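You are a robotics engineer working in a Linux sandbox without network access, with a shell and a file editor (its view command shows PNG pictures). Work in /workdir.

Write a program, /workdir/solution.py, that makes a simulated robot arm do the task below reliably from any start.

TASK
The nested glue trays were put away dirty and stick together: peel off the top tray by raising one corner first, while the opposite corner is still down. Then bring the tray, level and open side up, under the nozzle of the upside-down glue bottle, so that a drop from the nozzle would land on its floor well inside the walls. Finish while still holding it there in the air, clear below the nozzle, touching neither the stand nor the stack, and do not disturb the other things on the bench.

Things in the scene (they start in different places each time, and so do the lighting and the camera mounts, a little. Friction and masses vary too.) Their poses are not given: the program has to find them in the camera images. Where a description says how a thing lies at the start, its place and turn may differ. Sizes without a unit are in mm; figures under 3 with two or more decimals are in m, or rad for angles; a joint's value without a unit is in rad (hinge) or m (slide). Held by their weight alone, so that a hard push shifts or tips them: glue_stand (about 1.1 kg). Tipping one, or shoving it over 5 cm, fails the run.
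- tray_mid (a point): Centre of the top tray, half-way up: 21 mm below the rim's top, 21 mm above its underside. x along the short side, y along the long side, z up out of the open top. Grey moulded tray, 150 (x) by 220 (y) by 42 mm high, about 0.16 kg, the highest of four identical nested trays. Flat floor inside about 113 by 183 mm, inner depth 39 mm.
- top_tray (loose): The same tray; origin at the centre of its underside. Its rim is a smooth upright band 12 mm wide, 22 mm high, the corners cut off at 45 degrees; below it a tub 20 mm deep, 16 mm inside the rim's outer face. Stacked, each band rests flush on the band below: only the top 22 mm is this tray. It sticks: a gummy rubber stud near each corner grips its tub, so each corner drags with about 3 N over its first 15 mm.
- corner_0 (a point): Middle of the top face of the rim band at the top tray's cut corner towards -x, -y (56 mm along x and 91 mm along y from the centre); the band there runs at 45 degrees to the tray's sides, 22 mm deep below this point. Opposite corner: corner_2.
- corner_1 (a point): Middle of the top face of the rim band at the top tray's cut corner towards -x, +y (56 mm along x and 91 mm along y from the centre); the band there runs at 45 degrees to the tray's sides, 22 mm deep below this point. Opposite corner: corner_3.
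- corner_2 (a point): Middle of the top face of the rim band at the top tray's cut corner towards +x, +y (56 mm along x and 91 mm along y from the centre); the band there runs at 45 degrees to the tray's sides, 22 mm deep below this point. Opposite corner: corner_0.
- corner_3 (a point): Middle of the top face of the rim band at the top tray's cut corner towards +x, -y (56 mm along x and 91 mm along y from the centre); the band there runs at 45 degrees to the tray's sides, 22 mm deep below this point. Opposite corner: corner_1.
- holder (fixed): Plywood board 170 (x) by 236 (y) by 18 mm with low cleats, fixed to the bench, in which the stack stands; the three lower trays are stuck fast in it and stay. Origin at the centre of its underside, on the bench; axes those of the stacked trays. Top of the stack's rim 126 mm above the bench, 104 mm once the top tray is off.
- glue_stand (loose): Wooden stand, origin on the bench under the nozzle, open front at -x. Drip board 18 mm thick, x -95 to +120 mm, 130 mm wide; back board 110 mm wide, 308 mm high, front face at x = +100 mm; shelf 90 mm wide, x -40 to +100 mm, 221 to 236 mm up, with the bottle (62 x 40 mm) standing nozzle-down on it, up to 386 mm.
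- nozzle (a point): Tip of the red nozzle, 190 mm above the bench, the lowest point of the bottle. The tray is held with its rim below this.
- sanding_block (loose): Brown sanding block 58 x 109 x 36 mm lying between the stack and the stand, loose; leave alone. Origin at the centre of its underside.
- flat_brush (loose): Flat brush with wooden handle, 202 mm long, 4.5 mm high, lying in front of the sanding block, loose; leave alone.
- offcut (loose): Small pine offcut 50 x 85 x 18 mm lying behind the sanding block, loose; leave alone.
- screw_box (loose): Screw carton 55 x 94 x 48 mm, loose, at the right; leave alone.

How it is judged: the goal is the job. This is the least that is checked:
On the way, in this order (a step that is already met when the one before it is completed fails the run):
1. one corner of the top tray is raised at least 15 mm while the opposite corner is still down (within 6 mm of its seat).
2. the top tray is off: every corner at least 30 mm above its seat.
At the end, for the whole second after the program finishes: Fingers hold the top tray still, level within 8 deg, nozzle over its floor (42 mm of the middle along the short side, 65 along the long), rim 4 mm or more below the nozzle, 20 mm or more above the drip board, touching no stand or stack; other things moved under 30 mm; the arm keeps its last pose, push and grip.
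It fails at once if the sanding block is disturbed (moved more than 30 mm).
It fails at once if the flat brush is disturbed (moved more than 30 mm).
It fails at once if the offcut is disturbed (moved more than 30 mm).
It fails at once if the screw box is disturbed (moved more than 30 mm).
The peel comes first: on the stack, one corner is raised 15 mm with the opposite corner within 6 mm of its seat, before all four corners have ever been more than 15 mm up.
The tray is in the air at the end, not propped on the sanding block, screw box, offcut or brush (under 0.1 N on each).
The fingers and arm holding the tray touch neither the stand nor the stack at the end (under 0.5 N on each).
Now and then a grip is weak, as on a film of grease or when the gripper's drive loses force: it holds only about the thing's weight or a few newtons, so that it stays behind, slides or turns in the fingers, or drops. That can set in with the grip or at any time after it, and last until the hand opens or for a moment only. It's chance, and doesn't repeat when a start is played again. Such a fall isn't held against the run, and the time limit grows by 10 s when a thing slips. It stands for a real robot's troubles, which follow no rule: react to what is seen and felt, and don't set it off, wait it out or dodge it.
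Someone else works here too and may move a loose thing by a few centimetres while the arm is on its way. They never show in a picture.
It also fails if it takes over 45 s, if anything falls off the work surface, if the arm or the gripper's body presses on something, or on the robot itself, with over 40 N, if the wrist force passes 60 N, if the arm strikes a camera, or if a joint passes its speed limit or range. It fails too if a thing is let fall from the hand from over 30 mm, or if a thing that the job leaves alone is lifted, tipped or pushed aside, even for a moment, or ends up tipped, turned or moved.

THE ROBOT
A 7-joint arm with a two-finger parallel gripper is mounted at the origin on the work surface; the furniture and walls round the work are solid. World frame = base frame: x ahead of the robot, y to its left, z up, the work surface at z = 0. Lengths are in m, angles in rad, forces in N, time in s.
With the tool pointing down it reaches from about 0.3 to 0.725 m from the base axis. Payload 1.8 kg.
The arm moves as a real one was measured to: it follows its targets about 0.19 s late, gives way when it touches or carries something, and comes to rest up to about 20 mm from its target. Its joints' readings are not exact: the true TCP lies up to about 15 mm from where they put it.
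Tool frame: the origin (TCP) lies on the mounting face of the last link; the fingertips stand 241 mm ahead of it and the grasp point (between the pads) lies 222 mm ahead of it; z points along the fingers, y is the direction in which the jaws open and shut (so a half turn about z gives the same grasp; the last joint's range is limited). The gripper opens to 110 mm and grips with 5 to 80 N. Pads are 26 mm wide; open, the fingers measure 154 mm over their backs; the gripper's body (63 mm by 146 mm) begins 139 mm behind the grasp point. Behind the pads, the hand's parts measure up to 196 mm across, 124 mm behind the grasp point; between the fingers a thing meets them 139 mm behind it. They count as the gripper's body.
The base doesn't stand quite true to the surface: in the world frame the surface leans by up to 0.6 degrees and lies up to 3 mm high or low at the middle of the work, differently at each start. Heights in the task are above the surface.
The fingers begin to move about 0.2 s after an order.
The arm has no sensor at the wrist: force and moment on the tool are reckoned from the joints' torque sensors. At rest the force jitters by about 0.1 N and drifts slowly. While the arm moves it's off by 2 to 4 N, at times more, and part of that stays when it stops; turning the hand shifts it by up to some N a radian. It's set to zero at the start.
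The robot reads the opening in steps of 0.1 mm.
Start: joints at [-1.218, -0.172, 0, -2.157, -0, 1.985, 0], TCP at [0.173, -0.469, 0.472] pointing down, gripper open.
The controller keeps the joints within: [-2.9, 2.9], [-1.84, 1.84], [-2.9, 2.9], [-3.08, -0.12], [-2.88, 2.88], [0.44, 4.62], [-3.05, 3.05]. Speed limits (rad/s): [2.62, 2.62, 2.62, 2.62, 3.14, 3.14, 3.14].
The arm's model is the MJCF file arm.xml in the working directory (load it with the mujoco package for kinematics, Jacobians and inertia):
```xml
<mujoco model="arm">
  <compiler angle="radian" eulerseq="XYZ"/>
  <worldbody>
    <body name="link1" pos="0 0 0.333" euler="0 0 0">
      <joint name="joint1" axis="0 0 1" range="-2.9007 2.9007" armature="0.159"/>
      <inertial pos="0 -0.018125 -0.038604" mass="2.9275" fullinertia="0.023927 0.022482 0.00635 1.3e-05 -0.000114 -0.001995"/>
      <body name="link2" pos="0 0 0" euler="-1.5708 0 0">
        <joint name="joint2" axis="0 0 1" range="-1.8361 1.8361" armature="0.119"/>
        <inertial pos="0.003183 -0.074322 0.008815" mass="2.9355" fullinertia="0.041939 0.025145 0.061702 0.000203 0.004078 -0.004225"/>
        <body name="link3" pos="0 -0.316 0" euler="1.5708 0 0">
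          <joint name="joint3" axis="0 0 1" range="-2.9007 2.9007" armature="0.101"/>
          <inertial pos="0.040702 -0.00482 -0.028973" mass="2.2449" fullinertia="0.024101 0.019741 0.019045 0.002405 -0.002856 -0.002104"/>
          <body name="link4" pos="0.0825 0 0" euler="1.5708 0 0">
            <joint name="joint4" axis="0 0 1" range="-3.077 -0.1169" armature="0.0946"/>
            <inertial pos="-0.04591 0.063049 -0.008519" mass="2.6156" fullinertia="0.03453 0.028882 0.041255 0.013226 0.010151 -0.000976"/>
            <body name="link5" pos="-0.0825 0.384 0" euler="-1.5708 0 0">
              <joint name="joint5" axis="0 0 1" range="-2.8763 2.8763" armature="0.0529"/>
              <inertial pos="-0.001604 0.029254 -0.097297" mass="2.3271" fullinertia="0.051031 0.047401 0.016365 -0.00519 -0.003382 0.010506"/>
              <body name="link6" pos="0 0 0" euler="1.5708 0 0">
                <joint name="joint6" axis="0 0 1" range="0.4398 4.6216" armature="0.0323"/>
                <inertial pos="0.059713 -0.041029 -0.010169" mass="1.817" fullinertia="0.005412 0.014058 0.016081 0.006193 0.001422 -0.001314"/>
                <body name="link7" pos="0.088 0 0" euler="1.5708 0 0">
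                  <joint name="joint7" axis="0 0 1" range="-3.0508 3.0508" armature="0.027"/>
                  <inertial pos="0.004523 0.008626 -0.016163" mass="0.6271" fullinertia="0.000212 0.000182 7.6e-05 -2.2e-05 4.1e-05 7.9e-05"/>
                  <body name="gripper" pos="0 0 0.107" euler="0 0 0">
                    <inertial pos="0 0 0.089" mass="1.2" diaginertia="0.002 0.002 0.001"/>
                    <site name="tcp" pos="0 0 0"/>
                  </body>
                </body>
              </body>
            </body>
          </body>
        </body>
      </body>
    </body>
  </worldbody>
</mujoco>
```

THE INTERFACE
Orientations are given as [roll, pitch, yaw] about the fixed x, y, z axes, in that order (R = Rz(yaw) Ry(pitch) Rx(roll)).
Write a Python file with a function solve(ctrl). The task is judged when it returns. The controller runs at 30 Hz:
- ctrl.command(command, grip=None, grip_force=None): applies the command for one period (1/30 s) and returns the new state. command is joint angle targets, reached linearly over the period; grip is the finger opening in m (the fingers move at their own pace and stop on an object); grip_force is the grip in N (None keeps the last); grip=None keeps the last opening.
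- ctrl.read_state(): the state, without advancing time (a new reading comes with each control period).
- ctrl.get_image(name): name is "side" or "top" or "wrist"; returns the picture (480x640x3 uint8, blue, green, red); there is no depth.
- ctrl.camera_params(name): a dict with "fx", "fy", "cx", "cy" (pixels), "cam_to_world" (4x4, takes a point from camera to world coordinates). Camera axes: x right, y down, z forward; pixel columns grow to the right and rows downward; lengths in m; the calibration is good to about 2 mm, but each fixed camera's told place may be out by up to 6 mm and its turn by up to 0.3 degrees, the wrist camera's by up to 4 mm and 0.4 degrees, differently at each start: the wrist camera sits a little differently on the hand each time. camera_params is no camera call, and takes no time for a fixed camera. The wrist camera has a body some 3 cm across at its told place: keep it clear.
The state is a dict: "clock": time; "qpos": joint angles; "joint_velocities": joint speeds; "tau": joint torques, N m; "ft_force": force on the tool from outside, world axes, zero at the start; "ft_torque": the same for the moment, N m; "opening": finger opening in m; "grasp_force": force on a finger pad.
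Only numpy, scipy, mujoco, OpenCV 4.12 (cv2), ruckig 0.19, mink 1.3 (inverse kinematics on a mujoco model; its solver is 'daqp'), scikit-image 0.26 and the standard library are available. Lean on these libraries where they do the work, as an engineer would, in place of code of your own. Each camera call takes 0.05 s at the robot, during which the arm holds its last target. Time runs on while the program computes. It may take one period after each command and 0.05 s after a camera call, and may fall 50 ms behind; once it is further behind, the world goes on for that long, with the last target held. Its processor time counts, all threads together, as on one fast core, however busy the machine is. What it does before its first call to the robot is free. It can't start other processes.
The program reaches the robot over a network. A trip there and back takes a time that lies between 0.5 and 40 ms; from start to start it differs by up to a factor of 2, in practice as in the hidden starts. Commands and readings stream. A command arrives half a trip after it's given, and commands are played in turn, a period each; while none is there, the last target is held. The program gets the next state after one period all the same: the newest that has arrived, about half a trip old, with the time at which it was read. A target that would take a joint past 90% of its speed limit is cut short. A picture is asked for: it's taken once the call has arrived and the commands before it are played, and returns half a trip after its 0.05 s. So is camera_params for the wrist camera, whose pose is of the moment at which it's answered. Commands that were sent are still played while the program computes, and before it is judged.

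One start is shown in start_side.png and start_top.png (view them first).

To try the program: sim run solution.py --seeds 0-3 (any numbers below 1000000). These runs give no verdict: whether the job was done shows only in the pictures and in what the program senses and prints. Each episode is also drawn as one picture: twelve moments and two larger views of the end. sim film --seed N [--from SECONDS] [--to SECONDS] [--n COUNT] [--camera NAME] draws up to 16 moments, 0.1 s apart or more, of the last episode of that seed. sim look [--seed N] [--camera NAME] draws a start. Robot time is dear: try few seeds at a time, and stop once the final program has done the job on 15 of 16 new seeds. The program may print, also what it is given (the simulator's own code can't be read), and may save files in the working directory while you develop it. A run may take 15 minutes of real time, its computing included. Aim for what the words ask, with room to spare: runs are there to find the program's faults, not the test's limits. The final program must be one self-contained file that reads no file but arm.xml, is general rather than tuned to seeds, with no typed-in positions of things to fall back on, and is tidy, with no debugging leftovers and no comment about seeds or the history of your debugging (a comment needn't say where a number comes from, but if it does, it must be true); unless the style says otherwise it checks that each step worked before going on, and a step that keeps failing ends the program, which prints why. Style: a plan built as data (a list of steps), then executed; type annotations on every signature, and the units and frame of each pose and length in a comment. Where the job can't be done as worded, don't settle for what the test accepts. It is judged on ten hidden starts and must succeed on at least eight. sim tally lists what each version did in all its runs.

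View /workdir/start_side.png

View /workdir/start_top.png

```bash
cd /workdir; ls -la; sim --help; sim run --help; sim look --help; sim film --help; nproc; python -V
```

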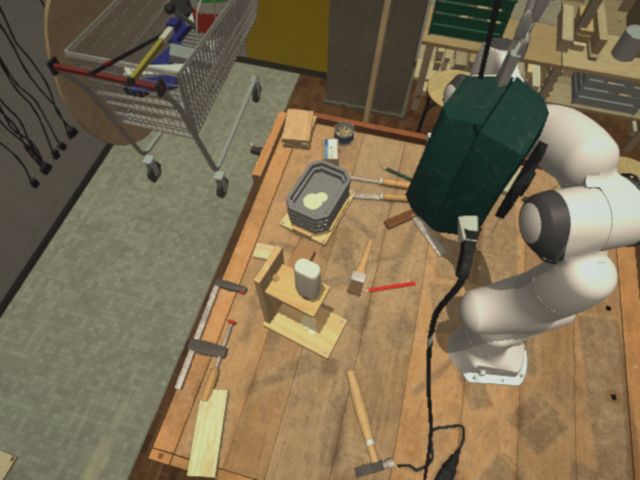

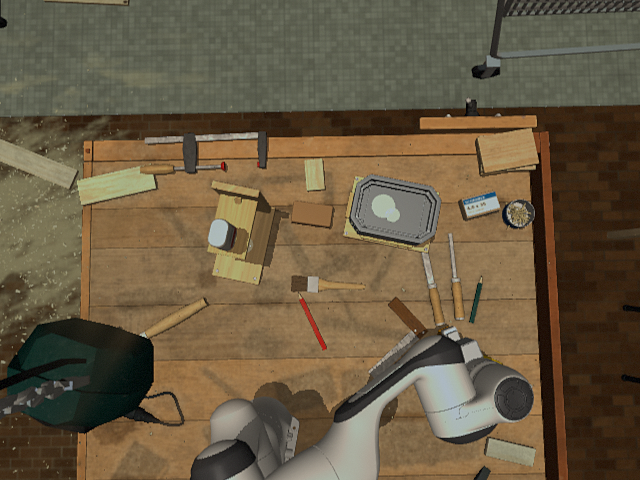

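```text
total 884
drwxr-xr-x  3 agent agent   4096 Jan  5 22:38 .
drwxr-xr-x 23 root  root    4096 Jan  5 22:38 ..
-rw-r--r--  1 agent agent   2514 Jan  1  1970 arm.xml
drwxr-xr-x  2 agent agent   4096 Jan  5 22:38 pics
-rw-r--r--  1 agent agent 413597 Jan  1  1970 start_side.png
-rw-r--r--  1 agent agent 472885 Jan  1  1970 start_top.png
usage: sim [-h] {run,look,film,tally} ...

positional arguments:
  {run,look,film,tally}

options:
  -h, --help            show this help message and exit
usage: sim run [-h] [--seeds SEEDS] [--film] program

positional arguments:
  program

options:
  -h, --help     show this help message and exit
  --seeds SEEDS
  --film
usage: sim look [-h] [--seed SEED] [--camera CAMERA]

options:
  -h, --help       show this help message and exit
  --seed SEED
  --camera CAMERA
usage: sim film [-h] [--seed SEED] [--from START] [--to STOP] [--n N]
                [--camera CAMERA]

options:
  -h, --help       show this help message and exit
  --seed SEED
  --from START
  --to STOP
  --n N
  --camera CAMERA
4
Python 3.13.15
```

```bash
cd /workdir; for s in 1 2 3 4 5 6; do sim look --seed $s --camera top; done; sim look --seed 1 --camera wrist; sim look --seed 1;  ls pics; sim tally
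```

```text
picture: /workdir/pics/look_1.png
picture: /workdir/pics/look_2.png
picture: /workdir/pics/look_3.png
picture: /workdir/pics/look_4.png
picture: /workdir/pics/look_5.png
picture: /workdir/pics/look_6.png
picture: /workdir/pics/look_7.png
picture: /workdir/pics/look_8.png
look_1.png
look_2.png
look_3.png
look_4.png
look_5.png
look_6.png
look_7.png
look_8.png
no runs yet
```

```bash
cd /workdir; python -c "
import cv2,numpy as np
I=[cv2.imread(f'pics/look_{i}.png') for i in range(1,9)]
print([i.shape for i in I])
cv2.imwrite('m.png',np.vstack([np.hstack(I[:3]),np.hstack(I[3:6])]))"
```

View /workdir/m.png

View /workdir/pics/look_7.png

View /workdir/pics/look_8.png

```text
[(480, 640, 3), (480, 640, 3), (480, 640, 3), (480, 640, 3), (480, 640, 3), (480, 640, 3), (480, 640, 3), (480, 640, 3)]
```

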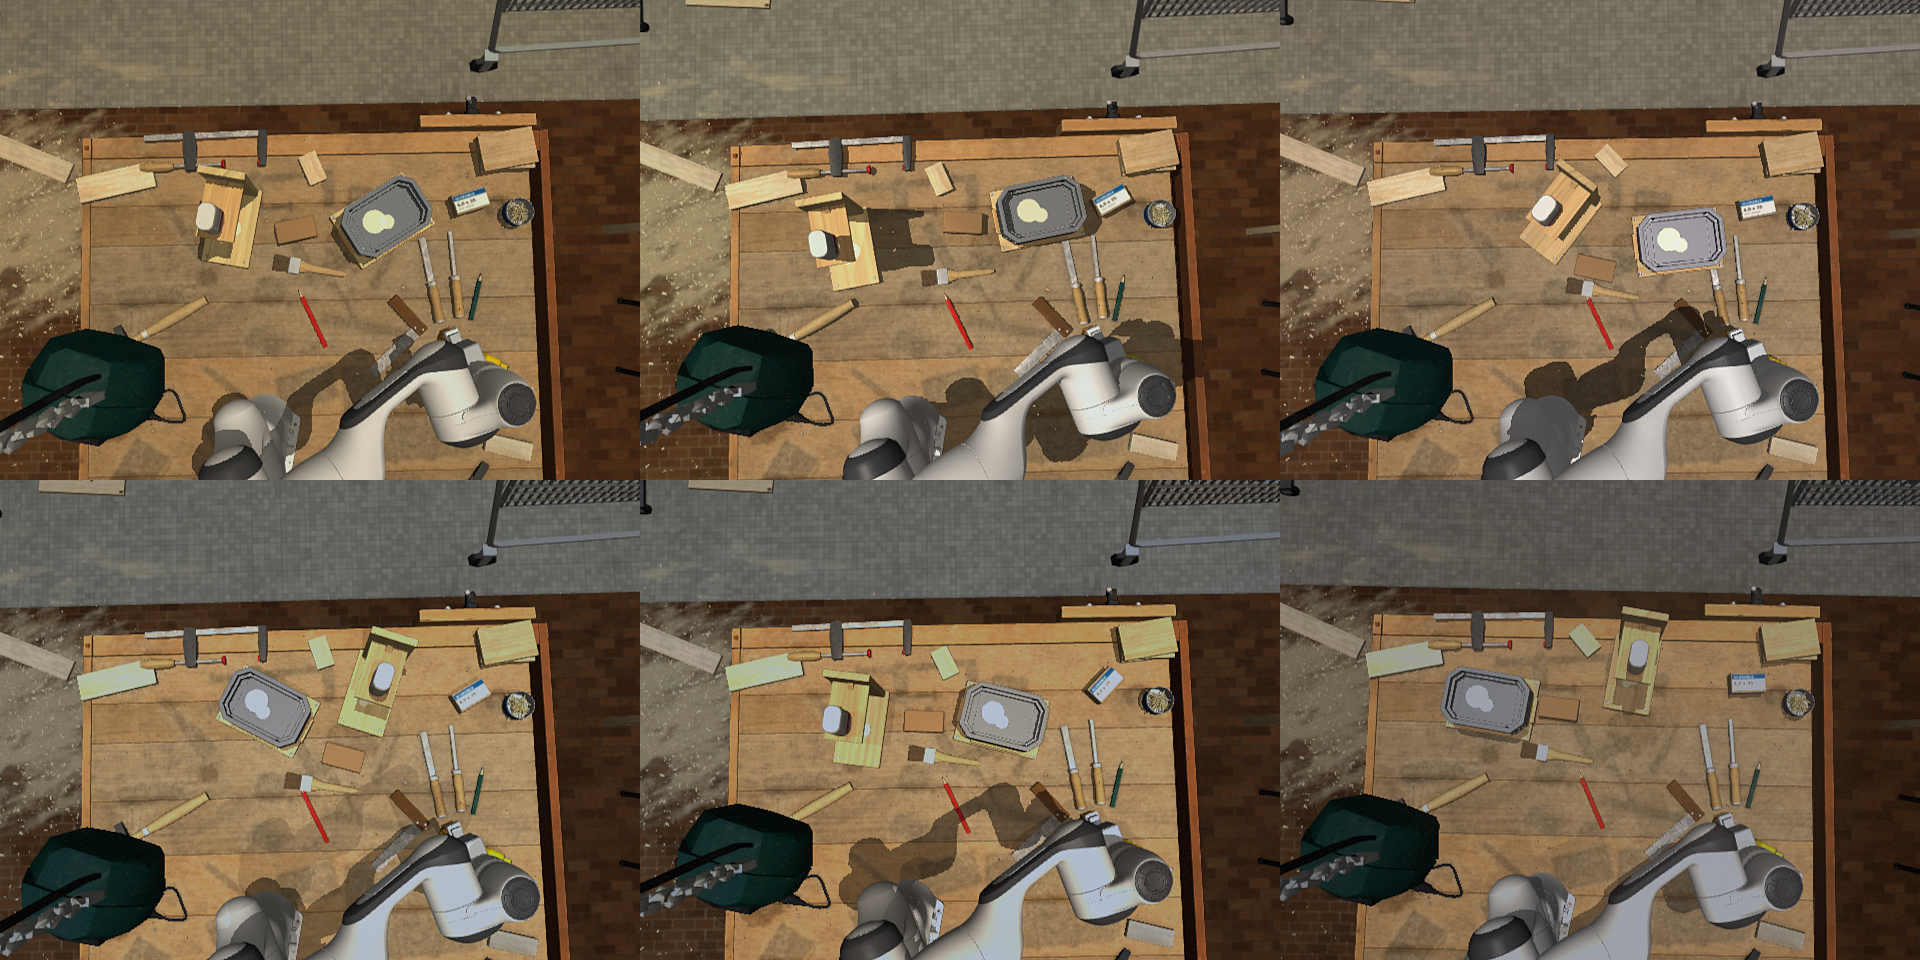

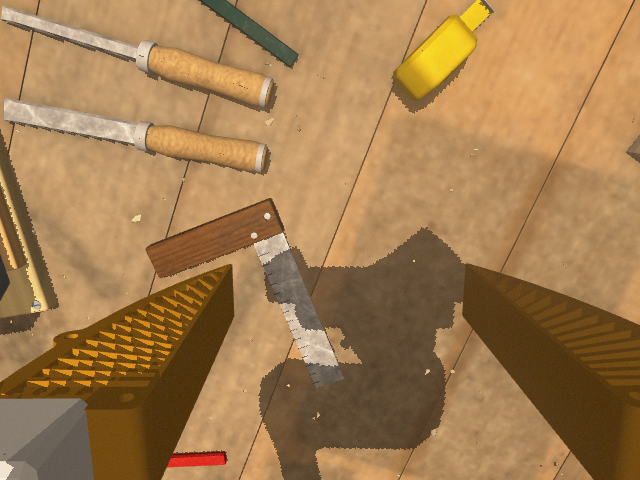

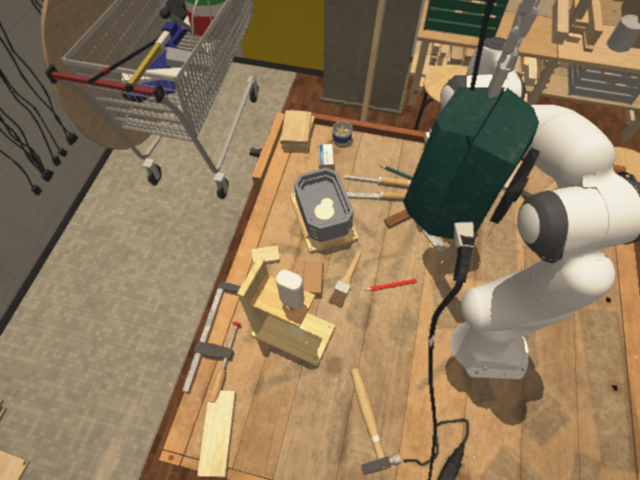

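```bash
cd /workdir; mkdir -p data; cat > probe.py <<'E'
import numpy as np, cv2, pickle, time
def solve(ctrl):
    np.set_printoptions(precision=4,suppress=True)
    d={}
    s=ctrl.read_state(); print(s)
    for n in ['top','side','wrist']:
        d[n]=(ctrl.get_image(n),ctrl.camera_params(n)); print(n,d[n][1])
    d['s']=s
    pickle.dump(d,open('data/p_%d.pkl'%(int(d['top'][0].sum())%100000),'wb'))
E
sim run probe.py --seeds 1; ls data pics
```

```text
seed 1: ran (1.54 s)
  peaks (forces smoothed over 0.04 s; joint_speed as a share of its limit): {'wrist_N': 0.05, 'joint_speed': 0.0}
  printed:
    {'clock': 0.0, 'qpos': array([-1.218 , -0.1689,  0.    , -2.1633,  0.    ,  1.9848, -0.    ]), 'joint_velocities': array([-0.0007,  0.0001,  0.001 ,  0.0009,  0.0005,  0.0015, -0.0001]), 'tau': array([  0.207 , -28.0142,   0.0938,  26.2599,   0.7897,   2.9323,
             0.0669]), 'ft_force': array([0., 0., 0.]), 'ft_torque': array([ 0.0065, -0.015 ,  0.0044]), 'grasp_force': 0.0, 'opening': 0.11046399999999999}
    top {'fx': 598.0383731539223, 'fy': 598.0383731539223, 'cx': 322.356694165524, 'cy': 230.02485697285368, 'cam_to_world': array([[-0.0192, -0.9976,  0.0661,  0.3957],
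           [-0.9998,  0.0189, -0.0058, -0.1458],
           [ 0.0045, -0.0662, -0.9978,  1.6389],
           [ 0.    ,  0.    ,  0.    ,  1.    ]])}
    side {'fx': 449.2926076921902, 'fy': 449.2926076921902, 'cx': 319.64507943334996, 'cy': 239.55963769320434, 'cam_to_world': array([[-0.9726, -0.2049,  0.1101,  0.3574],
           [-0.2326,  0.8461, -0.4797,  0.4746],
           [ 0.0052, -0.4921, -0.8705,  1.3009],
           [ 0.    ,  0.    ,  0.    ,  1.    ]])}
    wrist {'fx': 483.191970214643, 'fy': 483.191970214643, 'cx': 316.4753427597505, 'cy': 239.49608086195133, 'cam_to_world': array([[-0.9385, -0.3362, -0.0789,  0.2143],
           [-0.3453,  0.9141,  0.2123, -0.5295],
           [ 0.0008,  0.2265, -0.974 ,  0.4463],
           [ 0.    ,  0.    ,  0.    ,  1.    ]])}
1 run
data:
p_27682.pkl

pics:
look_1.png
look_2.png
look_3.png
look_4.png
look_5.png
look_6.png
look_7.png
look_8.png
```

```bash
cd /workdir; cat > a.py <<'E'
import cv2,numpy as np,pickle,mujoco
np.set_printoptions(precision=4,suppress=True)
d=pickle.load(open('data/p_27682.pkl','rb'))
m=mujoco.MjModel.from_xml_path('arm.xml');D=mujoco.MjData(m);D.qpos[:]=d['s']['qpos'];mujoco.mj_forward(m,D)
T=np.eye(4);T[:3,:3]=D.site_xmat[0].reshape(3,3);T[:3,3]=D.site_xpos[0];print(T)
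C=np.linalg.inv(T)@d['wrist'][1]['cam_to_world'];print(C)
p=d['wrist'][1]
for y in(-.055,.055):
  c=np.linalg.inv(C)@[0,y,.241,1];print(c[0]/c[2]*p['fx']+p['cx'],c[1]/c[2]*p['fy']+p['cy'])
a=cv2.resize(d['top'][0][130:300,170:470],None,fx=5,fy=5,interpolation=cv2.INTER_CUBIC)
b=cv2.resize(d['side'][0][150:380,150:450],None,fx=5,fy=5,interpolation=cv2.INTER_CUBIC)
cv2.imwrite('m.png',np.vstack([a,b]))
E
python a.py
```

View /workdir/m.png

```text
[[ 0.3455 -0.9384 -0.0033  0.1725]
 [-0.9384 -0.3455  0.0091 -0.4684]
 [-0.0096 -0.     -1.      0.4679]
 [ 0.      0.      0.      1.    ]]
[[-0.0002 -0.9761 -0.2171  0.072 ]
 [ 1.     -0.0004  0.0007 -0.0181]
 [-0.0008 -0.2171  0.9761  0.0209]
 [ 0.      0.      0.      1.    ]]
238.79233067707526 286.7615403306536
469.3740122247875 286.6598343152556
```

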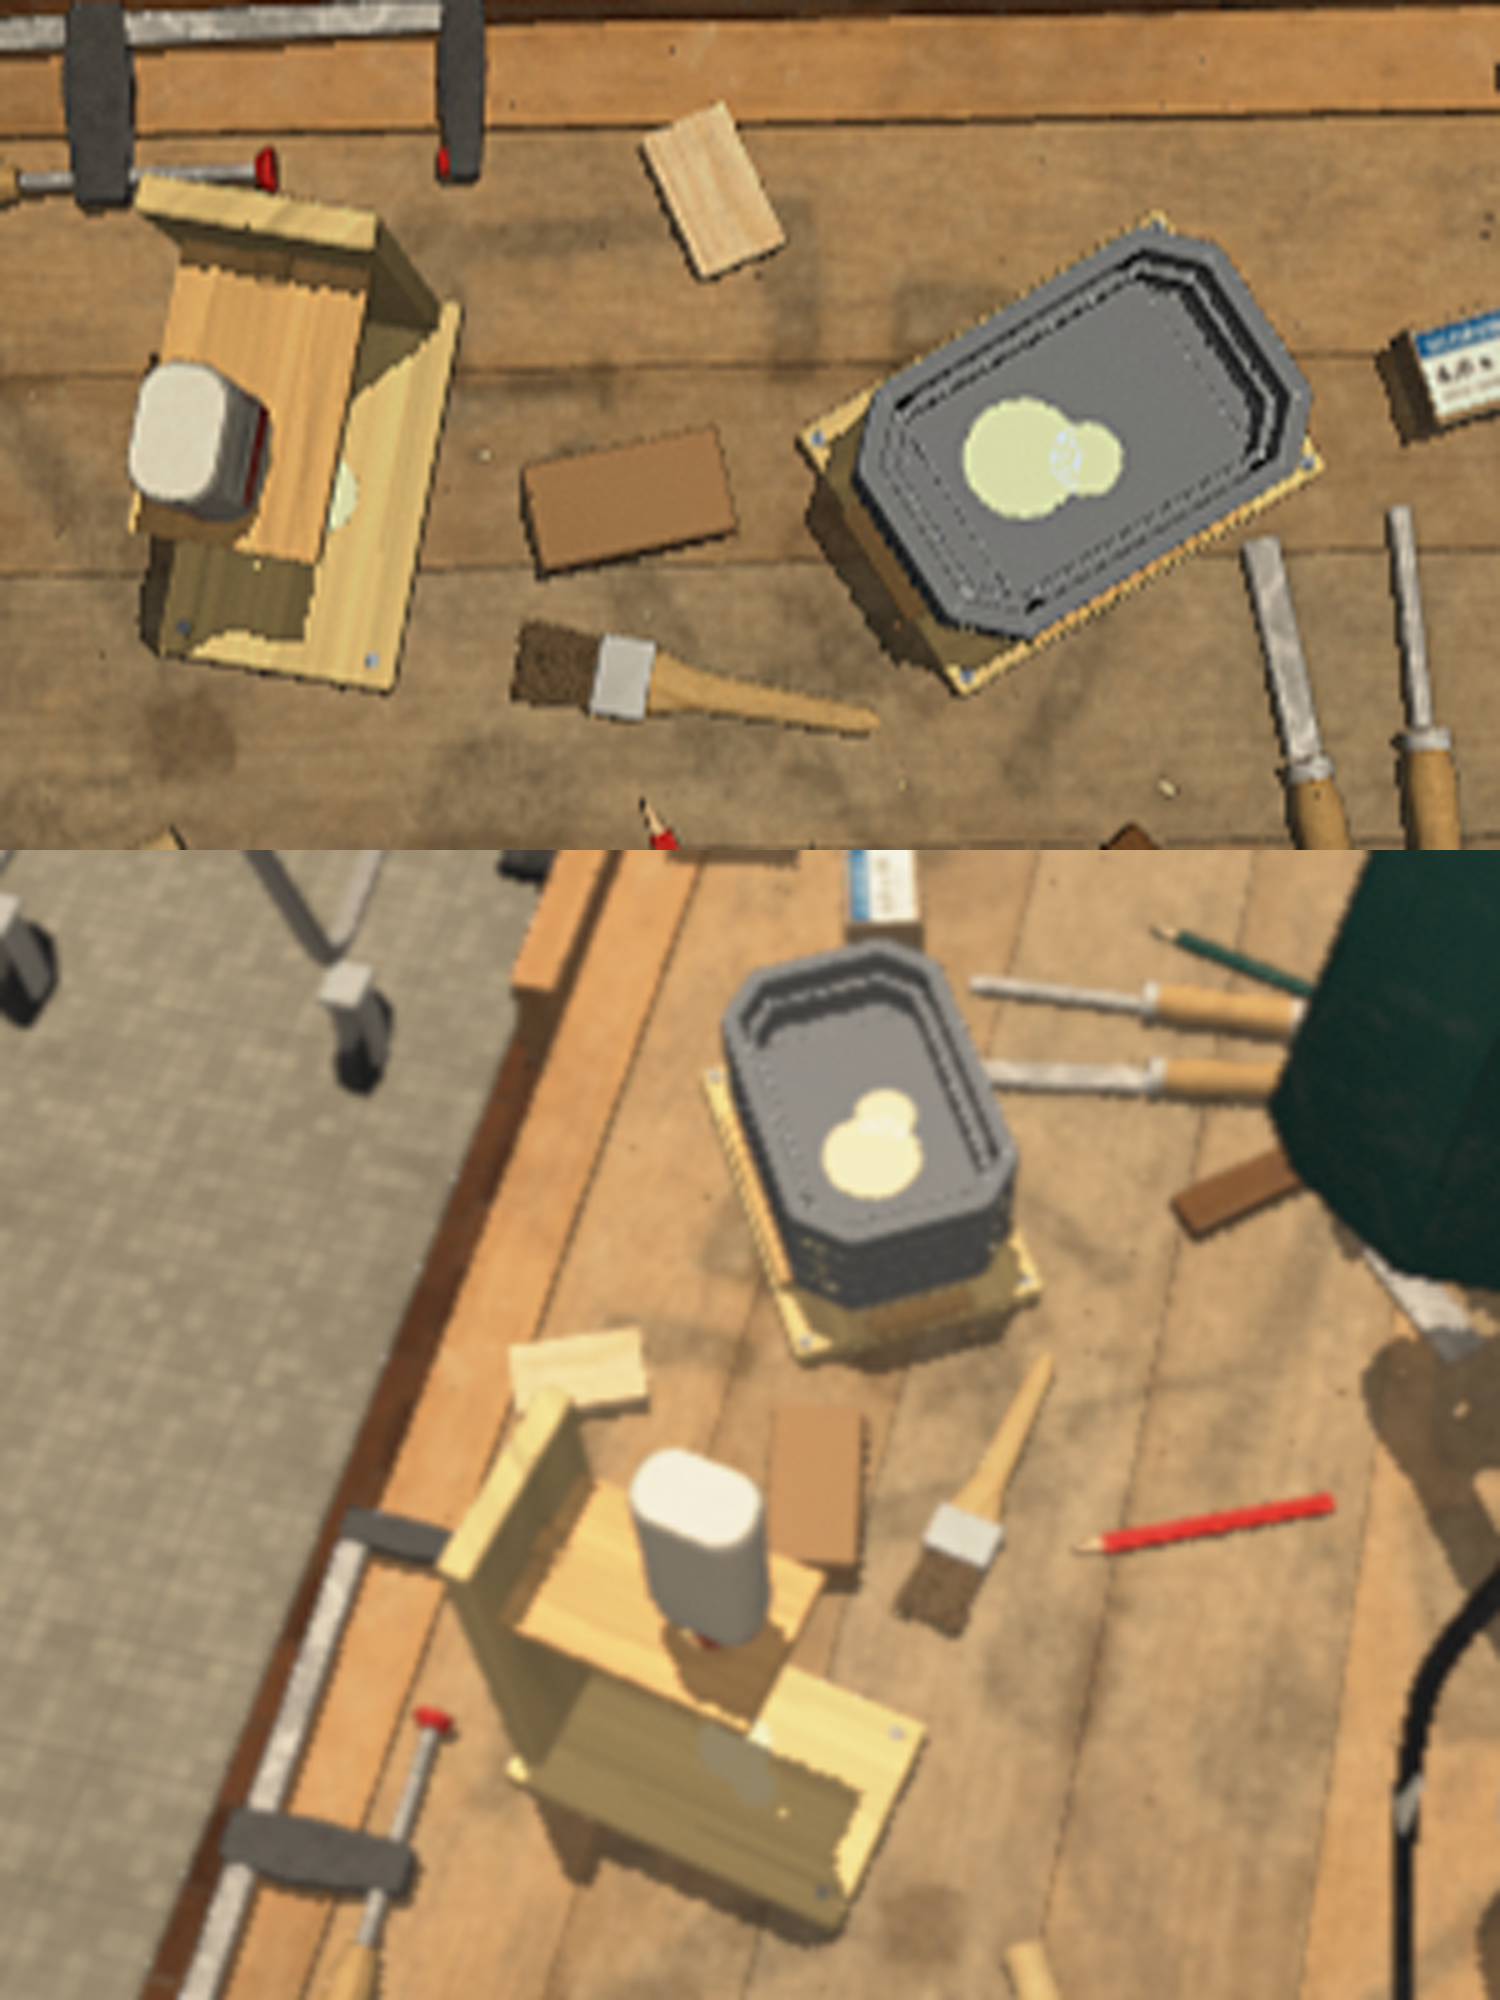

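```bash
cd /workdir; cat > a.py <<'E'
import cv2,numpy as np
I=[cv2.imread(f'pics/look_{i}.png') for i in range(1,9)]+[cv2.imread('start_top.png')]
def g(i):
    f=cv2.GaussianBlur(i.astype('f4'),(0,0),.7);m=f[...,1:].max(2)
    y=(m-f[...,0])/(m+10)
    return cv2.applyColorMap(np.clip((y+.2)/.8*255,0,255).astype('u1'),cv2.COLORMAP_TURBO)
I=[g(i) for i in I]
cv2.imwrite('m.png',np.vstack([np.hstack(I[k:k+3]) for k in(0,3,6)]))
E
python a.py; rm data/*; sed -i 's/; print(s)//; s/; print(n,d\[n\]\[1\])//' probe.py; for s in 0 1 2 3 4 6 7 8; do sim run probe.py --seeds $s | head -1; mv data/p_*.pkl data/s$s.pkl; done
```

View /workdir/m.png

```text
seed 0: ran (1.52 s)
seed 1: ran (1.54 s)
seed 2: ran (1.51 s)
seed 3: ran (1.52 s)
seed 4: ran (1.55 s)
seed 6: ran (1.53 s)
seed 7: ran (1.56 s)
seed 8: ran (1.54 s)
```

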